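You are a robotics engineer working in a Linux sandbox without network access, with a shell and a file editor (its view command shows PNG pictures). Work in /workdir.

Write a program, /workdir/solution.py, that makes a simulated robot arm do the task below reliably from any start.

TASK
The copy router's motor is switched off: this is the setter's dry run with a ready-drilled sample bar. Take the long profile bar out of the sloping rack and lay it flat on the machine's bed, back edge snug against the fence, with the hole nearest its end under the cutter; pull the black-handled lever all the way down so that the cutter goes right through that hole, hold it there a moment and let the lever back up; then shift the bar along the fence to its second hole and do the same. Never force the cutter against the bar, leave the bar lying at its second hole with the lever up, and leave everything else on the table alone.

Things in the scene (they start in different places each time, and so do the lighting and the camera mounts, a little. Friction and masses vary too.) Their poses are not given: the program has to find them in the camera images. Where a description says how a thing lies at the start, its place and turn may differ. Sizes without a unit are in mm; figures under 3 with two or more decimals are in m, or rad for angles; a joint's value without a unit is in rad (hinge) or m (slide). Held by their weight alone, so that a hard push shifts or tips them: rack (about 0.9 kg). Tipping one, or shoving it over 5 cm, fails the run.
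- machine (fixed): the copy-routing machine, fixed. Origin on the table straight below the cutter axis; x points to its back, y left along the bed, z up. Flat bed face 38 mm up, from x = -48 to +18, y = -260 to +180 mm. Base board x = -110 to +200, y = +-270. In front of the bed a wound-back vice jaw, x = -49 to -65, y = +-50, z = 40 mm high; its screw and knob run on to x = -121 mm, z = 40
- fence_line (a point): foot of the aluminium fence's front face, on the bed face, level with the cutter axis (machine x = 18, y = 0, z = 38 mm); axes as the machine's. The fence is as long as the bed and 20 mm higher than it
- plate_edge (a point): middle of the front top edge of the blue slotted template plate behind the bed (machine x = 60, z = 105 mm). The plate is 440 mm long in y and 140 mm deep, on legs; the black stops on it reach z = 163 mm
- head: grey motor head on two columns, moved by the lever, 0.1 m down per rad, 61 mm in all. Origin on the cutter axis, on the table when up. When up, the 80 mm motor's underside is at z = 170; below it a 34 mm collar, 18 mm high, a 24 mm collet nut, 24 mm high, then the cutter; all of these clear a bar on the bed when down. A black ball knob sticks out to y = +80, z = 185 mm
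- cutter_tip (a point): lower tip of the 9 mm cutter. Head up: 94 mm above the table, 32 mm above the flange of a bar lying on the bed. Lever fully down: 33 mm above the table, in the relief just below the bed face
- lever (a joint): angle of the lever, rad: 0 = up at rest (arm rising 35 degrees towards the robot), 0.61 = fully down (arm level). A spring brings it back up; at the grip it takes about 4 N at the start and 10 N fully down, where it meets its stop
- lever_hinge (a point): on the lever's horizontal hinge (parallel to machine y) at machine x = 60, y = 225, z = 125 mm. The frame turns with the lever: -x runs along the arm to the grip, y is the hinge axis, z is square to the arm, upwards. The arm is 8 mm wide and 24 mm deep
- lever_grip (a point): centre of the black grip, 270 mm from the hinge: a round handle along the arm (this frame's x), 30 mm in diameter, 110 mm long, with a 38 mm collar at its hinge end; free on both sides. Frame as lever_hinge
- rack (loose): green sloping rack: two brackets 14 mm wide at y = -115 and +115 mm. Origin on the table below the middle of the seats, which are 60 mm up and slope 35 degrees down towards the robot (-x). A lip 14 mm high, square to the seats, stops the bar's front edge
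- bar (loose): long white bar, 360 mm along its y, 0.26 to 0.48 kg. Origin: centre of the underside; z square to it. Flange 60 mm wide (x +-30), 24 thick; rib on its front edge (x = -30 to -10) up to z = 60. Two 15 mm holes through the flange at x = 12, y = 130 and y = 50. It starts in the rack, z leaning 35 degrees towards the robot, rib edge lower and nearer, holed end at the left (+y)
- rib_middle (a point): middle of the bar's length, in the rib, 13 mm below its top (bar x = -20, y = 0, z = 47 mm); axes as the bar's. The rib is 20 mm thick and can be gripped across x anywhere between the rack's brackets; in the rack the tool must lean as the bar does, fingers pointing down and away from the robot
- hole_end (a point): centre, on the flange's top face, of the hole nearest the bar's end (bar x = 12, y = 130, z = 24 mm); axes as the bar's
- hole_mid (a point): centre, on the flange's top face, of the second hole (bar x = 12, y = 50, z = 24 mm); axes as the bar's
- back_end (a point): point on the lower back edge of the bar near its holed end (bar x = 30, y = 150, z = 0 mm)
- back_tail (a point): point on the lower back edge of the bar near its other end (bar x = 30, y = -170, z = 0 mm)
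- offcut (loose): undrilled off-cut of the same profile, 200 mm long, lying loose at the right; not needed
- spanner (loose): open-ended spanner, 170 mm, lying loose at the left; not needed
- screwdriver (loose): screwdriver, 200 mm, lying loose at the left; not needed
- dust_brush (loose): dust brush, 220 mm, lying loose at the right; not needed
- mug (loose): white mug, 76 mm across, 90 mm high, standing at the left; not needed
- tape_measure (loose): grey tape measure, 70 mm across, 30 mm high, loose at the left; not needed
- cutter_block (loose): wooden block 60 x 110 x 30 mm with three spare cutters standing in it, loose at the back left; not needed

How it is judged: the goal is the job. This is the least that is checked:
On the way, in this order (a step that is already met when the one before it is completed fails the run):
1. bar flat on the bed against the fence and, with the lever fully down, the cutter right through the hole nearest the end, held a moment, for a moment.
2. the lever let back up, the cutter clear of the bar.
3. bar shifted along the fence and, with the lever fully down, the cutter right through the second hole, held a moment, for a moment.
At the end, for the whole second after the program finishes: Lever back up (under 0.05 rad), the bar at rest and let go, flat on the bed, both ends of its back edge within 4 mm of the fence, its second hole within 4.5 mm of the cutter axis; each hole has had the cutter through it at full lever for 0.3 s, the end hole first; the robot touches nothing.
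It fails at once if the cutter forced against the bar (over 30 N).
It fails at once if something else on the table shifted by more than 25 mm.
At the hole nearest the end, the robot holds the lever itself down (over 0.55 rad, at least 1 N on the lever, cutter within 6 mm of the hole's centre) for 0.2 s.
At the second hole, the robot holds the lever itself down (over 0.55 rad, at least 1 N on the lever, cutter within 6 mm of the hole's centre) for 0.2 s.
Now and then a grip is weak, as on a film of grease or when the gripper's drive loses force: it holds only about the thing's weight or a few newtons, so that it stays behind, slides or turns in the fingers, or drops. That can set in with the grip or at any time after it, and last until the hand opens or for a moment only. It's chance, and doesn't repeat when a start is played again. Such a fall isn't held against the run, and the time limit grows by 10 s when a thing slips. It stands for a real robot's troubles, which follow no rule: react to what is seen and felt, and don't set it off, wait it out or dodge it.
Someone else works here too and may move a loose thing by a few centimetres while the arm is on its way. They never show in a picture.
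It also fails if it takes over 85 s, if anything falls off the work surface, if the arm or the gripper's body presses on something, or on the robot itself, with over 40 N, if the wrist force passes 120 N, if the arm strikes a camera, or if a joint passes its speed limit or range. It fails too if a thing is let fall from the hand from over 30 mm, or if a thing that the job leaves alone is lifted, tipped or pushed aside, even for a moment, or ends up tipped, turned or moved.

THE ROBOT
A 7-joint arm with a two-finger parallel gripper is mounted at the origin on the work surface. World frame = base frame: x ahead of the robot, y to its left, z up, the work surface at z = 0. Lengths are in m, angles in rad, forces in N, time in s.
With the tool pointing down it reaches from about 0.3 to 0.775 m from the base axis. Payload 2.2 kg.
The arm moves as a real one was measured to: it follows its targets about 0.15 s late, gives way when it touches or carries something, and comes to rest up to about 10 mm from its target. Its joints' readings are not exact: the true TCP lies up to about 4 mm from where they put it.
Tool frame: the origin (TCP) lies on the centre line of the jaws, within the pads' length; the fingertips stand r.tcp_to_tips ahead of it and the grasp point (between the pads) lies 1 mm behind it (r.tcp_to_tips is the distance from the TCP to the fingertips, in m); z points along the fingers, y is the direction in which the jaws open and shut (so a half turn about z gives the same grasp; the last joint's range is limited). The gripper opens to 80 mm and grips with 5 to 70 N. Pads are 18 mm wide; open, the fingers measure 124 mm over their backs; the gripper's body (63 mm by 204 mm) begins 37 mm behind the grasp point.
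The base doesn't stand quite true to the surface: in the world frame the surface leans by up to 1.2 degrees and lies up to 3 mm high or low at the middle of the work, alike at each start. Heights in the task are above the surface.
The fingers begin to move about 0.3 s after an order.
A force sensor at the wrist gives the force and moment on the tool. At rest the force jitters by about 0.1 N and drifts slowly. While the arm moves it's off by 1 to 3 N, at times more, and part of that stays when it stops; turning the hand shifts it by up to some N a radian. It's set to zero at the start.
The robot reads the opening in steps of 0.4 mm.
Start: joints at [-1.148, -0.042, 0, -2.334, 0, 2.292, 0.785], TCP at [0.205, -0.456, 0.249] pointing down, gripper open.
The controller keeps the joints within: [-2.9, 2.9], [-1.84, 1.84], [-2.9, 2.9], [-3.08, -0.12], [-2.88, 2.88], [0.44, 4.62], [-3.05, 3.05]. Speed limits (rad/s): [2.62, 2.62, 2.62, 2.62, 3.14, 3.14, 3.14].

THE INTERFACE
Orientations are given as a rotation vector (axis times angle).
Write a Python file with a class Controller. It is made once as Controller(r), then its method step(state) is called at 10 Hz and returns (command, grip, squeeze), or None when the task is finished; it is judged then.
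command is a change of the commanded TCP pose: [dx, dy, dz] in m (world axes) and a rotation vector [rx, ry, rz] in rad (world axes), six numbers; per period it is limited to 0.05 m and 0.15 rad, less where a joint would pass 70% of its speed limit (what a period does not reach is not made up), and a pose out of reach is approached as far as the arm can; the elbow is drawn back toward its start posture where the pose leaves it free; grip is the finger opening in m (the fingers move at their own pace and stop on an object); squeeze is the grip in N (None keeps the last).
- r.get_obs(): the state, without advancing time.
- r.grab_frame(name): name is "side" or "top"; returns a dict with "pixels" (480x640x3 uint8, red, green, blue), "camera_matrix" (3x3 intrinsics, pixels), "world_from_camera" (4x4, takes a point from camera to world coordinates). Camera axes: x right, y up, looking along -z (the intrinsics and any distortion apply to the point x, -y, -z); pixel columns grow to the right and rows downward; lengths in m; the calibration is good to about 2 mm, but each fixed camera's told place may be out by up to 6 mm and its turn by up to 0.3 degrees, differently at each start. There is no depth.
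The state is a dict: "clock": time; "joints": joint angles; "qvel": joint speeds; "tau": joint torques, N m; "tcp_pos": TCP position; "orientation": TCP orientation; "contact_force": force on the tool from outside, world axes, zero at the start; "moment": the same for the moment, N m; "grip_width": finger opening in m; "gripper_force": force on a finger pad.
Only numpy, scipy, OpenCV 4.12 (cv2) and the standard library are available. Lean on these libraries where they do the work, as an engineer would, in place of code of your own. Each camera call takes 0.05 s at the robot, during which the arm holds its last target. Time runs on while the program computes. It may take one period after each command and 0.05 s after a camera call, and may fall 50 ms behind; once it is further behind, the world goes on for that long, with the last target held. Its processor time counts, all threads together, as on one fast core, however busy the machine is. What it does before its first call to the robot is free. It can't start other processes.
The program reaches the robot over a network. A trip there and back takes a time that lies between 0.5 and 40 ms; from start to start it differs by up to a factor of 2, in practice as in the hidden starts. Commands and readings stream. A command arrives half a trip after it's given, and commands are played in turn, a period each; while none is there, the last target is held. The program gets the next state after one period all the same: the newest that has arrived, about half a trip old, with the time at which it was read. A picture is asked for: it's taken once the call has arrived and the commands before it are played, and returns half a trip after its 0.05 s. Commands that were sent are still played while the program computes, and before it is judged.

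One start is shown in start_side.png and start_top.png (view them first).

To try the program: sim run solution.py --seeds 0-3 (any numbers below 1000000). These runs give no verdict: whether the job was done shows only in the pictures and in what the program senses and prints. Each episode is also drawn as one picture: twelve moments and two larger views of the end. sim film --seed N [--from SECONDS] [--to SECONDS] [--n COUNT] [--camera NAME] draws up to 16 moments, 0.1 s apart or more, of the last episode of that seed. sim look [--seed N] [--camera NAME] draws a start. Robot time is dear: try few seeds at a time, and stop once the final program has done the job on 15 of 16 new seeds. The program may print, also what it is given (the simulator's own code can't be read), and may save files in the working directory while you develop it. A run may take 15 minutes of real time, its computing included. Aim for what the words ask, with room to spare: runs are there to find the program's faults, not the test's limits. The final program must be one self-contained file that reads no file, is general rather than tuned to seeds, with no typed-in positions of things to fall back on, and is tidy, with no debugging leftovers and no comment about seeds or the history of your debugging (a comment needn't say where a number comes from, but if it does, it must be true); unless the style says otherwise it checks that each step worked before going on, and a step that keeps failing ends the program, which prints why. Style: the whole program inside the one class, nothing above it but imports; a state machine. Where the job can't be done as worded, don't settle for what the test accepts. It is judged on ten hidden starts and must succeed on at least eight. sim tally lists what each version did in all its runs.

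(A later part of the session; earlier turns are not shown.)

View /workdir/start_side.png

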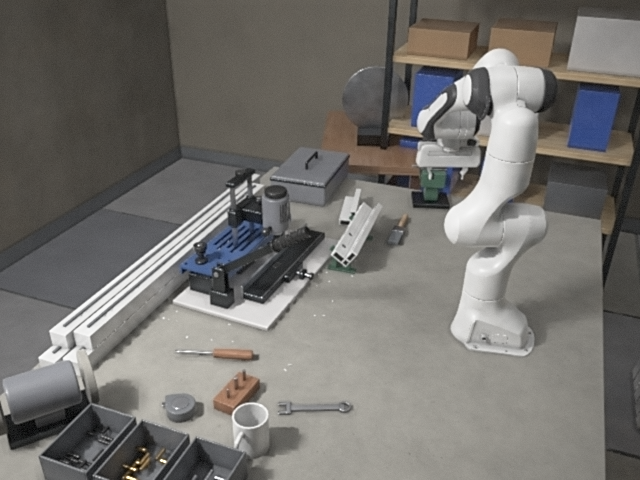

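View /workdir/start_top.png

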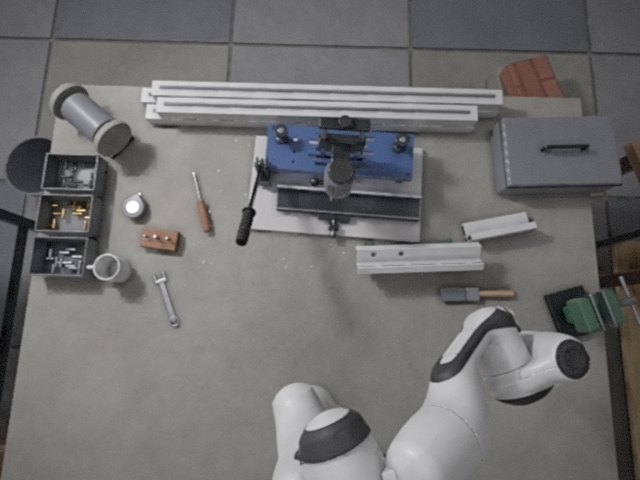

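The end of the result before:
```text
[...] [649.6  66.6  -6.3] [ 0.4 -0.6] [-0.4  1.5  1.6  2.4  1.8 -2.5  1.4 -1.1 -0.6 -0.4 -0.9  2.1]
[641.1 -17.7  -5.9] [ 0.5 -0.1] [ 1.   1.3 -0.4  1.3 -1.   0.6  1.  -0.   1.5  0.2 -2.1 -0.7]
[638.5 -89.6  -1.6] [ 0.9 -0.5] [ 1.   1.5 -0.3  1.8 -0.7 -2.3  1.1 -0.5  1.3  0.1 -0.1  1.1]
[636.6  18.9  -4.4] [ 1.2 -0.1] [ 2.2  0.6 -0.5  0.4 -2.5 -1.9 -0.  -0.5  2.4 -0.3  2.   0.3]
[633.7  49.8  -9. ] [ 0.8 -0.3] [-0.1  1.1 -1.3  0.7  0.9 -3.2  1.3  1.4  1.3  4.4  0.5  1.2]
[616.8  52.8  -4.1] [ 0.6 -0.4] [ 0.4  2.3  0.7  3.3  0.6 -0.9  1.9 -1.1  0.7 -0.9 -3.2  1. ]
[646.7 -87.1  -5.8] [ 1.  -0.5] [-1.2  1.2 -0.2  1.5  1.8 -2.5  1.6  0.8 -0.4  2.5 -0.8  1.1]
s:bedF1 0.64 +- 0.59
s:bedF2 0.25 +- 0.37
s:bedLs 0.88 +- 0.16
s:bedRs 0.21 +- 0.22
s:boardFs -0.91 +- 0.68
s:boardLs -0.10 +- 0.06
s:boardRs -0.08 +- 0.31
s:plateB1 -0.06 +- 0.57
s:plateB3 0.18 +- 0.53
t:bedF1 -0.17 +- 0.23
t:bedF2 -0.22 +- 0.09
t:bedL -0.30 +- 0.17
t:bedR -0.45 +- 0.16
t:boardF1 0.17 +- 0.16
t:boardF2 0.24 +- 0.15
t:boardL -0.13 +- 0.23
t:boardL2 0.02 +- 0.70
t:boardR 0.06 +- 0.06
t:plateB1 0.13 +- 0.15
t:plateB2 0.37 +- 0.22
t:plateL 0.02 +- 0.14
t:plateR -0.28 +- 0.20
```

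```bash
cd /workdir; cat > exp1.py <<'E'
import numpy as np, pickle
from scipy.spatial.transform import Rotation as Rot
class Controller:
    def __init__(s,r):
        s.r=r;o=r.get_obs();s.p=o['tcp_pos'].copy();s.R=Rot.from_rotvec(o['orientation']);s.log=[];s.g=s.run();s.tag=''
    def go(s,p,R,n,smooth=True):
        p0,R0=s.p.copy(),s.R;dr=(R*R0.inv()).as_rotvec()
        for k in range(1,n+1):
            t=k/n
            if smooth:t=t*t*(3-2*t)
            yield p0+(np.array(p)-p0)*t,Rot.from_rotvec(dr*t)*R0
    def run(s):
        R=Rot.from_euler('z',-90,degrees=True)*Rot.from_euler('x',180,degrees=True)
        s.tag='move';yield from s.go((.42,.1,.2),R,25)
        yield from s.go((.42,.1,.06),R,10)
        s.tag='wait';yield from s.go(s.p,R,10)
        for d in ((0,.015,0),(0,-.015,0),(.015,0,0),(-.015,0,0)):
            s.tag='creep';yield from s.go(s.p+d,R,15,False)
            s.tag='wait';yield from s.go(s.p,R,5)
        s.tag='down';f0=s.o['contact_force'][2]
        while s.o['contact_force'][2]-f0<15 and s.p[2]>-.04: yield s.p-(0,0,.002),R
        s.tag='wait';yield from s.go(s.p,R,6)
        s.tag='up';yield from s.go(s.p+(0,0,.05),R,10)
        s.tag='wait';yield from s.go(s.p,R,6)
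    def step(s,o):
        s.o=o
        print('%5.2f %-5s'%(o['clock'],s.tag),(s.p*1e3).round(1),((o['tcp_pos']-s.p)*1e3).round(1),np.degrees((Rot.from_rotvec(o['orientation'])*s.R.inv()).as_rotvec()).round(2),o['contact_force'].round(1),round(o['grip_width']*1e3,1),file=open('log.txt','a'))
        n=next(s.g,None)
        if n is None: return None
        c=np.r_[n[0]-s.p,(n[1]*s.R.inv()).as_rotvec()];s.p,s.R=np.array(n[0]),n[1]
        return c,0.0,20
E
rm -f log.txt; sim run exp1.py --seeds 0-0; cat log.txt
```

```text
seed 0: ran (19.5 s)
  peaks (forces smoothed over 0.04 s; joint_speed as a share of its limit): {'wrist_N': 20.61, 'joint_speed': 0.32}
seed 0 drawn, picture: /workdir/pics/film_13_0.png
1 run
 0.00       [ 204.7 -454.9  248.3] [0. 0. 0.] [0. 0. 0.] [0. 0. 0.] 80.5
 0.10 move  [ 205.7 -452.3  248.1] [-1.  -2.6  0.2] [ 0.   -0.    0.11] [ 0.  -0.2  0. ] 80.5
 0.20 move  [ 208.6 -444.8  247.4] [-3.9 -9.7  0.5] [0.04 0.02 0.46] [-0.8  0.   0.2] 80.5
 0.30 move  [ 213.2 -432.8  246.4] [ -7.  -18.8  -0.5] [0.29 0.14 1.13] [-1.  -0.5  0.6] 80.5
 0.40 move  [ 219.4 -416.8  245. ] [ -8.4 -27.1  -2.6] [0.75 0.38 1.74] [-1.4 -0.8  0.6] 74.5
 0.50 move  [ 227.1 -397.2  243.3] [ -8.7 -33.6  -3.7] [1.19 0.68 2.29] [-0.3 -0.6  0.4] 64.6
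 0.60 move  [ 235.9 -374.3  241.3] [ -9.1 -38.4  -3.4] [1.5  1.04 2.8 ] [-1.2 -0.8 -0.1] 54.8
 0.70 move  [ 245.9 -348.7  239.1] [-10.2 -41.9  -2.3] [1.74 1.43 3.24] [-1.5 -0.7  0.3] 45.0
 0.80 move  [ 256.7 -320.8  236.6] [-11.2 -44.4  -1.2] [1.97 1.7  3.59] [-1.1 -0.  -0.8] 34.8
 0.90 move  [ 268.3 -290.9  234. ] [-11.9 -46.3  -0.6] [2.06 1.86 3.89] [-1.1 -1.5 -0.3] 24.9
 1.00 move  [ 280.5 -259.6  231.3] [-12.4 -47.7  -0.4] [2.07 1.99 4.14] [ 0.5  0.1 -1.2] 14.7
 1.10 move  [ 293.  -227.1  228.5] [-12.9 -48.5  -0.3] [2.02 2.1  4.34] [ 0.3 -0.3 -0.5] 4.9
 1.20 move  [ 305.9 -194.1  225.6] [-13.5 -48.7   0. ] [1.9  2.2  4.49] [ 1.7  1.4 -0.7] 0.8
 1.30 move  [ 318.8 -160.8  222.7] [-14.2 -48.4   0.5] [1.71 2.26 4.6 ] [-1.6 -0.5 -0.6] 0.4
 1.40 move  [ 331.6 -127.7  219.8] [-14.9 -47.5   1.1] [1.46 2.27 4.64] [ 0.5  2.1 -0.9] 0.4
 1.50 move  [344.2 -95.3 217. ] [-15.8 -46.3   1.7] [1.17 2.22 4.63] [ 1.1  1.5 -0.1] 0.4
 1.60 move  [356.4 -64.  214.3] [-16.4 -44.7   2.4] [0.86 2.11 4.57] [0.5 1.6 0.6] 0.4
 1.70 move  [368.  -34.1 211.7] [-17.8 -43.    3. ] [0.45 1.91 4.42] [ 1.1  0.4 -0.4] 0.4
 1.80 move  [378.8  -6.1 209.2] [-20.5 -41.5   4.2] [-0.21  1.56  4.23] [-0.6  1.1 -0.7] 0.4
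 1.90 move  [388.7  19.5 207. ] [-22.  -39.5   6.2] [-0.89  1.12  4.03] [ 1.3  0.  -0. ] 0.4
 2.00 move  [397.6  42.3 205. ] [-22.  -36.3   7.6] [-1.2   0.7   3.71] [ 0.9 -0.1  0.6] 0.4
 2.10 move  [405.2  61.9 203.3] [-20.8 -31.6   7.8] [-0.93  0.39  3.19] [0.5 0.4 1.3] 0.4
 2.20 move  [411.4  77.9 201.9] [-18.9 -26.3   7.1] [-0.46  0.28  2.61] [-0.6 -0.3  0.2] 0.4
 2.30 move  [416.1  89.9 200.9] [-16.4 -21.3   6.2] [-0.25  0.34  2.11] [0.9 1.4 0.8] 0.4
 2.40 move  [419.   97.4 200.2] [-13.3 -15.6   4.9] [-0.12  0.47  1.61] [ 1.1  0.3 -0.8] 0.4
 2.50 move  [420. 100. 200.] [-9.8 -8.6  3.3] [-0.03  0.64  1.11] [ 0.6  0.1 -0.2] 0.4
 2.60 move  [420.  100.  196.1] [-7.1 -2.9  5.7] [0.01 0.82 0.72] [0.9 0.  0. ] 0.4
 2.70 move  [420.  100.  185.4] [-6.1 -2.  14.2] [-0.02  0.93  0.47] [ 0.6  0.3 -0.5] 0.4
 2.80 move  [420.  100.  169.8] [-5.4 -3.  25.3] [-0.11  1.    0.34] [ 1.8 -0.3  0.1] 0.4
 2.90 move  [420.  100.  150.7] [-5.8 -4.  33.6] [-0.28  1.04  0.29] [ 1.6 -1.1  1.3] 0.4
 3.00 move  [420. 100. 130.] [-7.1 -4.8 37.6] [-0.47  1.12  0.3 ] [-0.1 -2.4  1.1] 0.4
 3.10 move  [420.  100.  109.3] [-8.  -5.4 38.4] [-0.6   1.19  0.34] [1.8 1.1 0.7] 0.4
 3.20 move  [420.  100.   90.2] [-8.1 -5.7 36.6] [-0.61  1.26  0.37] [ 0.6 -1.1 -0.1] 0.4
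 3.30 move  [420.  100.   74.6] [-8.7 -6.  31.4] [-0.49  1.3   0.35] [ 1.2 -1.1 -0.7] 0.4
 3.40 move  [420.  100.   63.9] [-9.6 -5.9 23. ] [-0.29  1.38  0.31] [ 0.1 -1.2  0. ] 0.4
 3.50 move  [420. 100.  60.] [-9.2 -5.2 12.1] [-0.08  1.47  0.23] [ 1.5  0.1 -1.8] 0.4
 3.60 wait  [420. 100.  60.] [-8.  -4.4  2.7] [0.07 1.54 0.16] [ 0.3 -0.1 -1.9] 0.4
 3.70 wait  [420. 100.  60.] [-6.3 -3.7 -0.7] [0.07 1.52 0.17] [ 0.9 -0.5 -0.6] 0.4
 3.80 wait  [420. 100.  60.] [-4.9 -3.2 -0.5] [-0.1   1.37  0.32] [ 1.2 -0.5  0.2] 0.4
 3.90 wait  [420. 100.  60.] [-4.2 -2.9 -0.6] [-0.26  1.29  0.44] [ 1.  -0.6 -0.4] 0.4
 4.00 wait  [420. 100.  60.] [-4.2 -3.1 -0.9] [-0.41  1.26  0.5 ] [ 0.3 -0.  -0.3] 0.4
 4.10 wait  [420. 100.  60.] [-4.1 -3.5 -1.2] [-0.53  1.21  0.54] [ 0.8 -0.5 -0.1] 0.4
 4.20 wait  [420. 100.  60.] [-4.  -3.6 -1.5] [-0.61  1.17  0.46] [ 1.  -0.4  0.1] 0.4
 4.30 wait  [420. 100.  60.] [-3.9 -3.4 -1.8] [-0.64  1.17  0.26] [ 1.  -0.4  0.1] 0.4
 4.40 wait  [420. 100.  60.] [-3.9 -3.1 -2. ] [-0.65  1.17  0.02] [ 0.5 -0.1 -0. ] 0.4
 4.50 wait  [420. 100.  60.] [-3.8 -2.8 -2.2] [-0.66  1.17 -0.21] [ 1.1 -0.3 -0.1] 0.4
 4.60 creep [420. 101.  60.] [-3.7 -3.7 -2.4] [-0.67  1.18 -0.37] [ 1.1 -0.2 -0.2] 0.4
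 4.70 creep [420. 102.  60.] [-3.7 -4.3 -2.5] [-0.66  1.18 -0.44] [ 0.7 -0.5  0. ] 0.4
 4.80 creep [420. 103.  60.] [-3.7 -4.3 -2.6] [-0.66  1.18 -0.46] [ 0.9 -0.5 -0.4] 0.4
 4.90 creep [420. 104.  60.] [-3.7 -4.  -2.6] [-0.65  1.19 -0.46] [ 1.1 -0.4 -0.1] 0.4
 5.00 creep [420. 105.  60.] [-3.6 -3.9 -2.7] [-0.65  1.19 -0.46] [ 1.  -0.5 -0. ] 0.4
 5.10 creep [420. 106.  60.] [-3.6 -3.9 -2.7] [-0.65  1.2  -0.46] [ 0.6 -0.4 -0.5] 0.4
 5.20 creep [420. 107.  60.] [-3.6 -4.  -2.8] [-0.65  1.2  -0.46] [ 0.7 -0.8 -0.5] 0.4
 5.30 creep [420. 108.  60.] [-3.6 -4.  -2.8] [-0.66  1.2  -0.46] [ 1.2 -0.5 -0.4] 0.4
 5.40 creep [420. 109.  60.] [-3.5 -4.  -2.8] [-0.66  1.2  -0.46] [ 0.6  0.  -0.6] 0.4
 5.50 creep [420. 110.  60.] [-3.5 -4.  -2.8] [-0.66  1.2  -0.46] [ 0.5 -0.7 -0.3] 0.4
 5.60 creep [420. 111.  60.] [-3.5 -4.  -2.8] [-0.66  1.2  -0.46] [ 0.7 -0.7 -0.1] 0.4
 5.70 creep [420. 112.  60.] [-3.5 -4.1 -2.8] [-0.67  1.2  -0.46] [ 0.7 -0.4  0. ] 0.4
 5.80 creep [420. 113.  60.] [-3.5 -4.1 -2.8] [-0.67  1.19 -0.46] [ 1.1 -0.4 -0.1] 0.4
 5.90 creep [420. 114.  60.] [-3.5 -4.1 -2.7] [-0.67  1.18 -0.46] [ 1.  -0.8  0.2] 0.4
 6.00 creep [420. 115.  60.] [-3.5 -4.1 -2.7] [-0.67  1.18 -0.46] [ 1.5 -0.2  0.3] 0.4
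 6.10 wait  [420. 115.  60.] [-3.5 -3.1 -2.7] [-0.67  1.17 -0.46] [1.1 0.1 0.1] 0.4
 6.20 wait  [420. 115.  60.] [-3.5 -2.5 -2.7] [-0.67  1.17 -0.46] [ 0.9 -0.2  0. ] 0.4
 6.30 wait  [420. 115.  60.] [-3.5 -2.6 -2.8] [-0.68  1.19 -0.47] [ 0.7 -0.5 -0.1] 0.4
 6.40 wait  [420. 115.  60.] [-3.4 -2.8 -2.9] [-0.69  1.2  -0.48] [ 0.9 -0.5 -0.3] 0.4
 6.50 wait  [420. 115.  60.] [-3.4 -2.9 -2.9] [-0.69  1.21 -0.48] [ 1.1 -0.1 -0.1] 0.4
 6.60 creep [420. 114.  60.] [-3.4 -1.9 -3. ] [-0.69  1.22 -0.48] [ 1.  -0.4 -0. ] 0.4
 6.70 creep [420. 113.  60.] [-3.3 -1.2 -3.1] [-0.7   1.23 -0.48] [ 1.3 -0.2  0.1] 0.4
 6.80 creep [420. 112.  60.] [-3.1 -1.2 -3.1] [-0.7   1.25 -0.49] [ 0.8 -0.3  0.1] 0.4
 6.90 creep [420. 111.  60.] [-2.8 -1.3 -3.2] [-0.7   1.26 -0.5 ] [ 0.5 -0.5  0.6] 0.4
 7.00 creep [420. 110.  60.] [-2.6 -1.4 -3.3] [-0.71  1.28 -0.51] [0.8 0.  0. ] 0.4
 7.10 creep [420. 109.  60.] [-2.3 -1.3 -3.3] [-0.7   1.29 -0.5 ] [0.9 0.  0.1] 0.4
 7.20 creep [420. 108.  60.] [-2.2 -1.2 -3.4] [-0.7  1.3 -0.5] [ 0.8 -0.1 -0.2] 0.4
 7.30 creep [420. 107.  60.] [-2.  -1.1 -3.5] [-0.7   1.32 -0.5 ] [ 1.  -0.2 -0.2] 0.4
 7.40 creep [420. 106.  60.] [-1.8 -1.  -3.5] [-0.7   1.33 -0.5 ] [ 0.9 -0.3  0.3] 0.4
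 7.50 creep [420. 105.  60.] [-1.5 -1.  -3.6] [-0.7   1.34 -0.5 ] [ 1.  -0.5 -0. ] 0.4
 7.60 creep [420. 104.  60.] [-1.3 -0.9 -3.6] [-0.7   1.36 -0.5 ] [ 0.9 -0.2 -0.2] 0.4
 7.70 creep [420. 103.  60.] [-1.1 -0.9 -3.7] [-0.7   1.37 -0.5 ] [ 0.9 -0.2 -0.2] 0.4
 7.80 creep [420. 102.  60.] [-0.9 -0.8 -3.7] [-0.7   1.38 -0.5 ] [ 1.2  0.1 -0.1] 0.4
 7.90 creep [420. 101.  60.] [-0.7 -0.8 -3.8] [-0.7   1.39 -0.49] [0.9 0.1 0. ] 0.4
 8.00 creep [420. 100.  60.] [-0.5 -0.7 -3.8] [-0.7   1.4  -0.49] [ 0.7 -0.3 -0.1] 0.4
 8.10 wait  [420. 100.  60.] [-0.3 -1.6 -3.8] [-0.7   1.41 -0.49] [1.2 0.  0.2] 0.4
 8.20 wait  [420. 100.  60.] [-0.2 -2.2 -3.9] [-0.7   1.42 -0.49] [ 1.  -0.4 -0.1] 0.4
 8.30 wait  [420. 100.  60.] [-0.2 -2.2 -3.9] [-0.7   1.42 -0.48] [ 1.2 -0.3 -0.2] 0.4
 8.40 wait  [420. 100.  60.] [-0.3 -1.9 -3.9] [-0.69  1.43 -0.47] [ 0.9 -0.5  0. ] 0.4
 8.50 wait  [420. 100.  60.] [-0.3 -1.8 -3.9] [-0.69  1.43 -0.46] [ 1.2 -0.1 -0.1] 0.4
 8.60 creep [421. 100.  60.] [-1.3 -1.9 -3.9] [-0.69  1.44 -0.46] [ 0.9 -0.3  0. ] 0.4
 8.70 creep [422. 100.  60.] [-2.2 -2.  -3.9] [-0.69  1.42 -0.46] [ 1.  -0.4 -0. ] 0.4
 8.80 creep [423. 100.  60.] [-3.  -2.2 -3.9] [-0.68  1.38 -0.47] [ 1.1 -0.3 -0.1] 0.4
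 8.90 creep [424. 100.  60.] [-3.8 -2.4 -3.8] [-0.66  1.34 -0.47] [ 0.8 -0.4 -0.2] 0.4
 9.00 creep [425. 100.  60.] [-4.5 -2.6 -3.7] [-0.65  1.3  -0.48] [ 0.7 -0.5  0.1] 0.4
 9.10 creep [426. 100.  60.] [-4.7 -2.7 -3.4] [-0.64  1.23 -0.48] [ 0.6 -0.3 -0.1] 0.4
 9.20 creep [427. 100.  60.] [-4.7 -2.7 -2.9] [-0.61  1.13 -0.48] [ 0.9 -0.7 -0.3] 0.4
 9.30 creep [428. 100.  60.] [-4.6 -2.7 -2.5] [-0.59  1.03 -0.48] [ 0.9 -0.6 -0.2] 0.4
 9.40 creep [429. 100.  60.] [-4.7 -2.7 -2. ] [-0.57  0.94 -0.48] [ 0.8 -0.4  0.2] 0.4
 9.50 creep [430. 100.  60.] [-4.8 -2.7 -1.6] [-0.55  0.86 -0.48] [ 0.6 -0.4 -0.2] 0.4
 9.60 creep [431. 100.  60.] [-4.8 -2.7 -1.2] [-0.53  0.77 -0.48] [ 1.3 -0.6  0.5] 0.4
 9.70 creep [432. 100.  60.] [-4.9 -2.7 -0.7] [-0.51  0.68 -0.48] [ 0.9 -0.4 -0. ] 0.4
 9.80 creep [433. 100.  60.] [-5.  -2.8 -0.3] [-0.49  0.59 -0.48] [ 0.9 -0.2 -0.2] 0.4
 9.90 creep [434. 100.  60.] [-5.  -2.8  0.2] [-0.47  0.5  -0.48] [ 0.5 -0.1 -0.3] 0.4
10.00 creep [435. 100.  60.] [-5.1 -2.8  0.6] [-0.45  0.41 -0.48] [ 1.  -0.2 -0.2] 0.4
10.10 wait  [435. 100.  60.] [-4.2 -2.8  1. ] [-0.43  0.32 -0.48] [ 1.  -0.4  0.1] 0.4
10.20 wait  [435. 100.  60.] [-3.7 -2.8  1.3] [-0.42  0.28 -0.48] [ 0.9 -0.3  0. ] 0.4
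10.30 wait  [435. 100.  60.] [-3.7 -2.8  1.3] [-0.42  0.27 -0.48] [ 1.  -0.5  0.1] 0.4
10.40 wait  [435. 100.  60.] [-3.7 -2.8  1.3] [-0.42  0.28 -0.47] [ 0.8 -0.3 -0.1] 0.4
10.50 wait  [435. 100.  60.] [-3.7 -2.7  1.3] [-0.42  0.28 -0.47] [ 1.  -0.2  0.1] 0.4
10.60 creep [434. 100.  60.] [-2.7 -2.7  1.3] [-0.42  0.28 -0.47] [ 1.2 -0.3  0.3] 0.4
10.70 creep [433. 100.  60.] [-1.7 -2.7  1.3] [-0.42  0.28 -0.47] [ 1.2 -0.4  0. ] 0.4
10.80 creep [432. 100.  60.] [-0.8 -2.5  1.3] [-0.42  0.28 -0.47] [ 0.7 -0.5 -0.1] 0.4
10.90 creep [431. 100.  60.] [ 0.2 -2.2  1.3] [-0.42  0.28 -0.46] [ 1.1 -0.3  0.2] 0.4
11.00 creep [430. 100.  60.] [ 0.8 -2.   1.1] [-0.43  0.31 -0.46] [ 1.3 -0.3 -0.3] 0.4
11.10 creep [429. 100.  60.] [ 0.9 -2.   0.7] [-0.45  0.4  -0.46] [ 1.  -0.9 -0.2] 0.4
11.20 creep [428. 100.  60.] [ 0.9 -2.   0.2] [-0.47  0.5  -0.46] [ 0.6 -0.  -0.3] 0.4
11.30 creep [427. 100.  60.] [ 0.9 -2.  -0.3] [-0.49  0.6  -0.46] [ 0.7 -0.7  0.2] 0.4
11.40 creep [426. 100.  60.] [ 1.  -1.9 -0.8] [-0.51  0.69 -0.45] [ 0.8 -0.6  0. ] 0.4
11.50 creep [425. 100.  60.] [ 1.1 -1.9 -1.2] [-0.53  0.78 -0.45] [ 0.9 -0.3 -0.9] 0.4
11.60 creep [424. 100.  60.] [ 1.2 -1.9 -1.6] [-0.55  0.87 -0.45] [ 0.7 -0.3 -0.1] 0.4
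11.70 creep [423. 100.  60.] [ 1.2 -1.9 -2.1] [-0.58  0.96 -0.44] [ 0.8 -0.6 -0.1] 0.4
11.80 creep [422. 100.  60.] [ 1.3 -1.9 -2.5] [-0.6   1.05 -0.44] [ 1.1 -0.3  0.2] 0.4
11.90 creep [421. 100.  60.] [ 1.3 -1.9 -3. ] [-0.62  1.14 -0.43] [ 1.3 -0.6 -0.2] 0.4
12.00 creep [420. 100.  60.] [ 1.4 -1.8 -3.4] [-0.64  1.23 -0.42] [ 1.2 -0.6 -0.2] 0.4
12.10 wait  [420. 100.  60.] [ 0.5 -1.8 -3.8] [-0.66  1.32 -0.41] [ 0.9 -0.5 -0.5] 0.4
12.20 wait  [420. 100.  60.] [-0.  -1.8 -4.1] [-0.67  1.37 -0.41] [ 1.1 -0.4  0.1] 0.4
12.30 wait  [420. 100.  60.] [-0.1 -1.8 -4.1] [-0.68  1.38 -0.43] [ 0.8 -0.2 -0.3] 0.4
12.40 wait  [420. 100.  60.] [-0.  -1.9 -4.1] [-0.68  1.38 -0.45] [ 0.9 -0.2  0. ] 0.4
12.50 wait  [420. 100.  60.] [-0.  -1.9 -4.1] [-0.68  1.38 -0.46] [ 1.2 -0.3  0.1] 0.4
12.60 down  [420. 100.  58.] [-0.  -1.9 -2.1] [-0.68  1.38 -0.46] [ 1.4 -0.4  0. ] 0.4
12.70 down  [420. 100.  56.] [-0.3 -1.9 -0.2] [-0.69  1.4  -0.46] [ 1.1 -0.5 -0.1] 0.4
12.80 down  [420. 100.  54.] [-1.  -2.1  1.4] [-0.7   1.42 -0.46] [ 0.9 -0.   0.1] 0.4
12.90 down  [420. 100.  52.] [-1.8 -2.2  3. ] [-0.7   1.4  -0.45] [ 1.  -0.1 -0. ] 0.4
13.00 down  [420. 100.  50.] [-2.4 -2.4  4.6] [-0.69  1.37 -0.46] [ 1.1 -0.7 -0.1] 0.4
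13.10 down  [420. 100.  48.] [-3.  -2.5  6. ] [-0.68  1.33 -0.45] [ 1.1 -0.1 -0.3] 0.4
13.20 down  [420. 100.  46.] [-3.3 -2.5  6.7] [-0.67  1.32 -0.46] [ 1.  -0.2  0.5] 0.4
13.30 down  [420. 100.  44.] [-3.7 -2.6  6.7] [-0.65  1.31 -0.46] [ 1.4 -0.6 -0.7] 0.4
13.40 down  [420. 100.  42.] [-4.2 -2.7  6.4] [-0.63  1.32 -0.46] [ 1.1 -0.3 -0.1] 0.4
13.50 down  [420. 100.  40.] [-4.6 -2.7  6.3] [-0.61  1.31 -0.46] [ 0.7 -0.1 -0.2] 0.4
13.60 down  [420. 100.  38.] [-4.9 -2.8  6.3] [-0.6   1.29 -0.47] [ 0.7 -0.3 -0.4] 0.4
13.70 down  [420. 100.  36.] [-5.2 -2.8  6.5] [-0.58  1.27 -0.47] [ 1.1 -0.4 -0.2] 0.4
13.80 down  [420. 100.  34.] [-5.6 -2.9  6.7] [-0.56  1.26 -0.47] [ 0.5 -0.9  0.4] 0.4
13.90 down  [420. 100.  32.] [-5.9 -3.   6.8] [-0.54  1.24 -0.47] [ 0.5 -0.6  0.3] 0.4
14.00 down  [420. 100.  30.] [-6.3 -3.   6.9] [-0.53  1.23 -0.47] [0.8 0.  0.5] 0.4
14.10 down  [420. 100.  28.] [-6.5 -3.   7.1] [-0.51  1.22 -0.47] [0.6 0.  0.7] 0.4
14.20 down  [420. 100.  26.] [-6.5 -3.   7.2] [-0.5   1.22 -0.47] [ 1.1 -0.1  0. ] 0.4
14.30 down  [420. 100.  24.] [-6.4 -3.   7.2] [-0.48  1.23 -0.48] [ 1.1 -0.   0.2] 0.4
14.40 down  [420. 100.  22.] [-6.4 -2.9  7.2] [-0.47  1.23 -0.48] [ 1.3 -0.9 -0.3] 0.4
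14.50 down  [420. 100.  20.] [-6.4 -2.9  7.2] [-0.46  1.24 -0.48] [1.1 0.1 0.3] 0.4
14.60 down  [420. 100.  18.] [-6.4 -2.9  7.2] [-0.45  1.25 -0.48] [0.9 0.1 0.1] 0.4
14.70 down  [420. 100.  16.] [-6.4 -2.8  7.2] [-0.44  1.26 -0.48] [ 1.1 -0.4 -0.1] 0.4
14.80 down  [420. 100.  14.] [-6.4 -2.8  7.3] [-0.43  1.27 -0.48] [ 0.8 -0.4  0.2] 0.4
14.90 down  [420. 100.  12.] [-6.4 -2.8  7.3] [-0.42  1.27 -0.49] [ 0.5 -0.7 -0.2] 0.4
15.00 down  [420. 100.  10.] [-6.4 -2.8  7.3] [-0.4   1.28 -0.49] [ 0.6 -0.6 -0.2] 0.4
15.10 down  [420. 100.   8.] [-6.4 -2.7  7.3] [-0.39  1.29 -0.49] [0.9 0.2 0.4] 0.4
15.20 down  [420. 100.   6.] [-6.4 -2.7  7.4] [-0.38  1.29 -0.49] [ 0.8 -0.7 -0. ] 0.4
15.30 down  [420. 100.   4.] [-6.4 -2.7  7.4] [-0.37  1.3  -0.49] [ 0.8 -0.4 -0.2] 0.4
15.40 down  [420. 100.   2.] [-6.4 -2.7  7.4] [-0.36  1.31 -0.49] [ 0.9 -0.5  0.3] 0.4
15.50 down  [420. 100.  -0.] [-6.3 -2.6  8.6] [-0.35  1.28 -0.5 ] [-3.9 -1.8 11.1] 0.4
15.60 down  [420. 100.  -2.] [-6.3 -2.6 10.5] [-0.35  1.28 -0.5 ] [-3.9 -2.1  9.4] 0.4
15.70 down  [420. 100.  -4.] [-6.4 -2.6 12.5] [-0.35  1.28 -0.51] [-4.3 -1.6 10.4] 0.4
15.80 down  [420. 100.  -6.] [-6.4 -2.6 14.5] [-0.36  1.29 -0.51] [-4.7 -1.7 12.6] 0.4
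15.90 down  [420. 100.  -8.] [-6.4 -2.6 16.4] [-0.36  1.29 -0.52] [-5.  -2.  14.8] 0.4
16.00 down  [420. 100. -10.] [-6.5 -2.7 18.4] [-0.36  1.28 -0.52] [-5.7 -2.1 17.5] 0.4
16.10 wait  [420. 100. -10.] [-6.5 -2.7 18.4] [-0.34  1.22 -0.52] [-5.8 -2.1 19.3] 0.4
16.20 wait  [420. 100. -10.] [-6.5 -2.7 18.4] [-0.33  1.17 -0.53] [-6.2 -2.3 18.9] 0.4
16.30 wait  [420. 100. -10.] [-6.5 -2.7 18.4] [-0.32  1.16 -0.53] [-6.  -2.3 18.8] 0.4
16.40 wait  [420. 100. -10.] [-6.5 -2.7 18.4] [-0.32  1.16 -0.52] [-6.4 -2.3 18.9] 0.4
16.50 wait  [420. 100. -10.] [-6.5 -2.7 18.4] [-0.32  1.16 -0.53] [-6.2 -2.1 18.9] 0.4
16.60 wait  [420. 100. -10.] [-6.5 -2.7 18.4] [-0.32  1.16 -0.53] [-6.3 -2.3 19.3] 0.4
16.70 up    [420.  100.   -8.6] [-6.5 -2.7 17. ] [-0.32  1.16 -0.53] [-6.3 -2.2 19.1] 0.4
16.80 up    [420.  100.   -4.8] [-6.5 -2.7 13.2] [-0.32  1.16 -0.53] [-6.2 -2.2 19.4] 0.4
16.90 up    [420.  100.    0.8] [-6.5 -2.7  7.6] [-0.32  1.16 -0.52] [-6.3 -2.  19.3] 0.4
17.00 up    [420.  100.    7.6] [-6.4 -2.7  0.9] [-0.31  1.15 -0.52] [-5.1 -1.8 12.9] 0.4
17.10 up    [420. 100.  15.] [-6.3 -2.6 -6.4] [-0.3   1.13 -0.51] [-3.5 -1.1  5.6] 0.4
17.20 up    [420.  100.   22.4] [ -4.6  -2.3 -13. ] [-0.26  0.94 -0.5 ] [ 1.1 -0.9 -0.6] 0.4
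17.30 up    [420.  100.   29.2] [ -1.   -1.6 -16.4] [-0.15  0.43 -0.5 ] [-0.  -0.2 -0.5] 0.4
17.40 up    [420.  100.   34.8] [  3.   -0.8 -16.1] [-0.   -0.25 -0.49] [ 0.5 -0.3 -0.3] 0.4
17.50 up    [420.  100.   38.6] [  5.2  -0.5 -13.4] [ 0.02 -0.52 -0.49] [ 1.1  0.1 -0. ] 0.4
17.60 up    [420. 100.  40.] [ 5.3 -0.5 -9.2] [-0.   -0.56 -0.48] [ 1.   0.  -0.8] 0.4
17.70 wait  [420. 100.  40.] [ 4.5 -0.7 -5.5] [-0.03 -0.54 -0.48] [ 0.3 -0.3  0.3] 0.4
17.80 wait  [420. 100.  40.] [ 3.5 -0.8 -4.1] [-0.05 -0.5  -0.47] [ 1.  -0.   0.5] 0.4
17.90 wait  [420. 100.  40.] [ 2.8 -1.  -4.3] [-0.06 -0.44 -0.47] [0.9 0.1 0. ] 0.4
18.00 wait  [420. 100.  40.] [ 2.6 -1.  -4.4] [-0.07 -0.42 -0.47] [ 1.1 -0.   0.1] 0.4
18.10 wait  [420. 100.  40.] [ 2.6 -1.  -4.4] [-0.07 -0.42 -0.47] [ 1.1 -0.4 -0.1] 0.4
18.20 wait  [420. 100.  40.] [ 2.6 -1.  -4.4] [-0.07 -0.42 -0.47] [ 1.  -0.2 -0.1] 0.4
```

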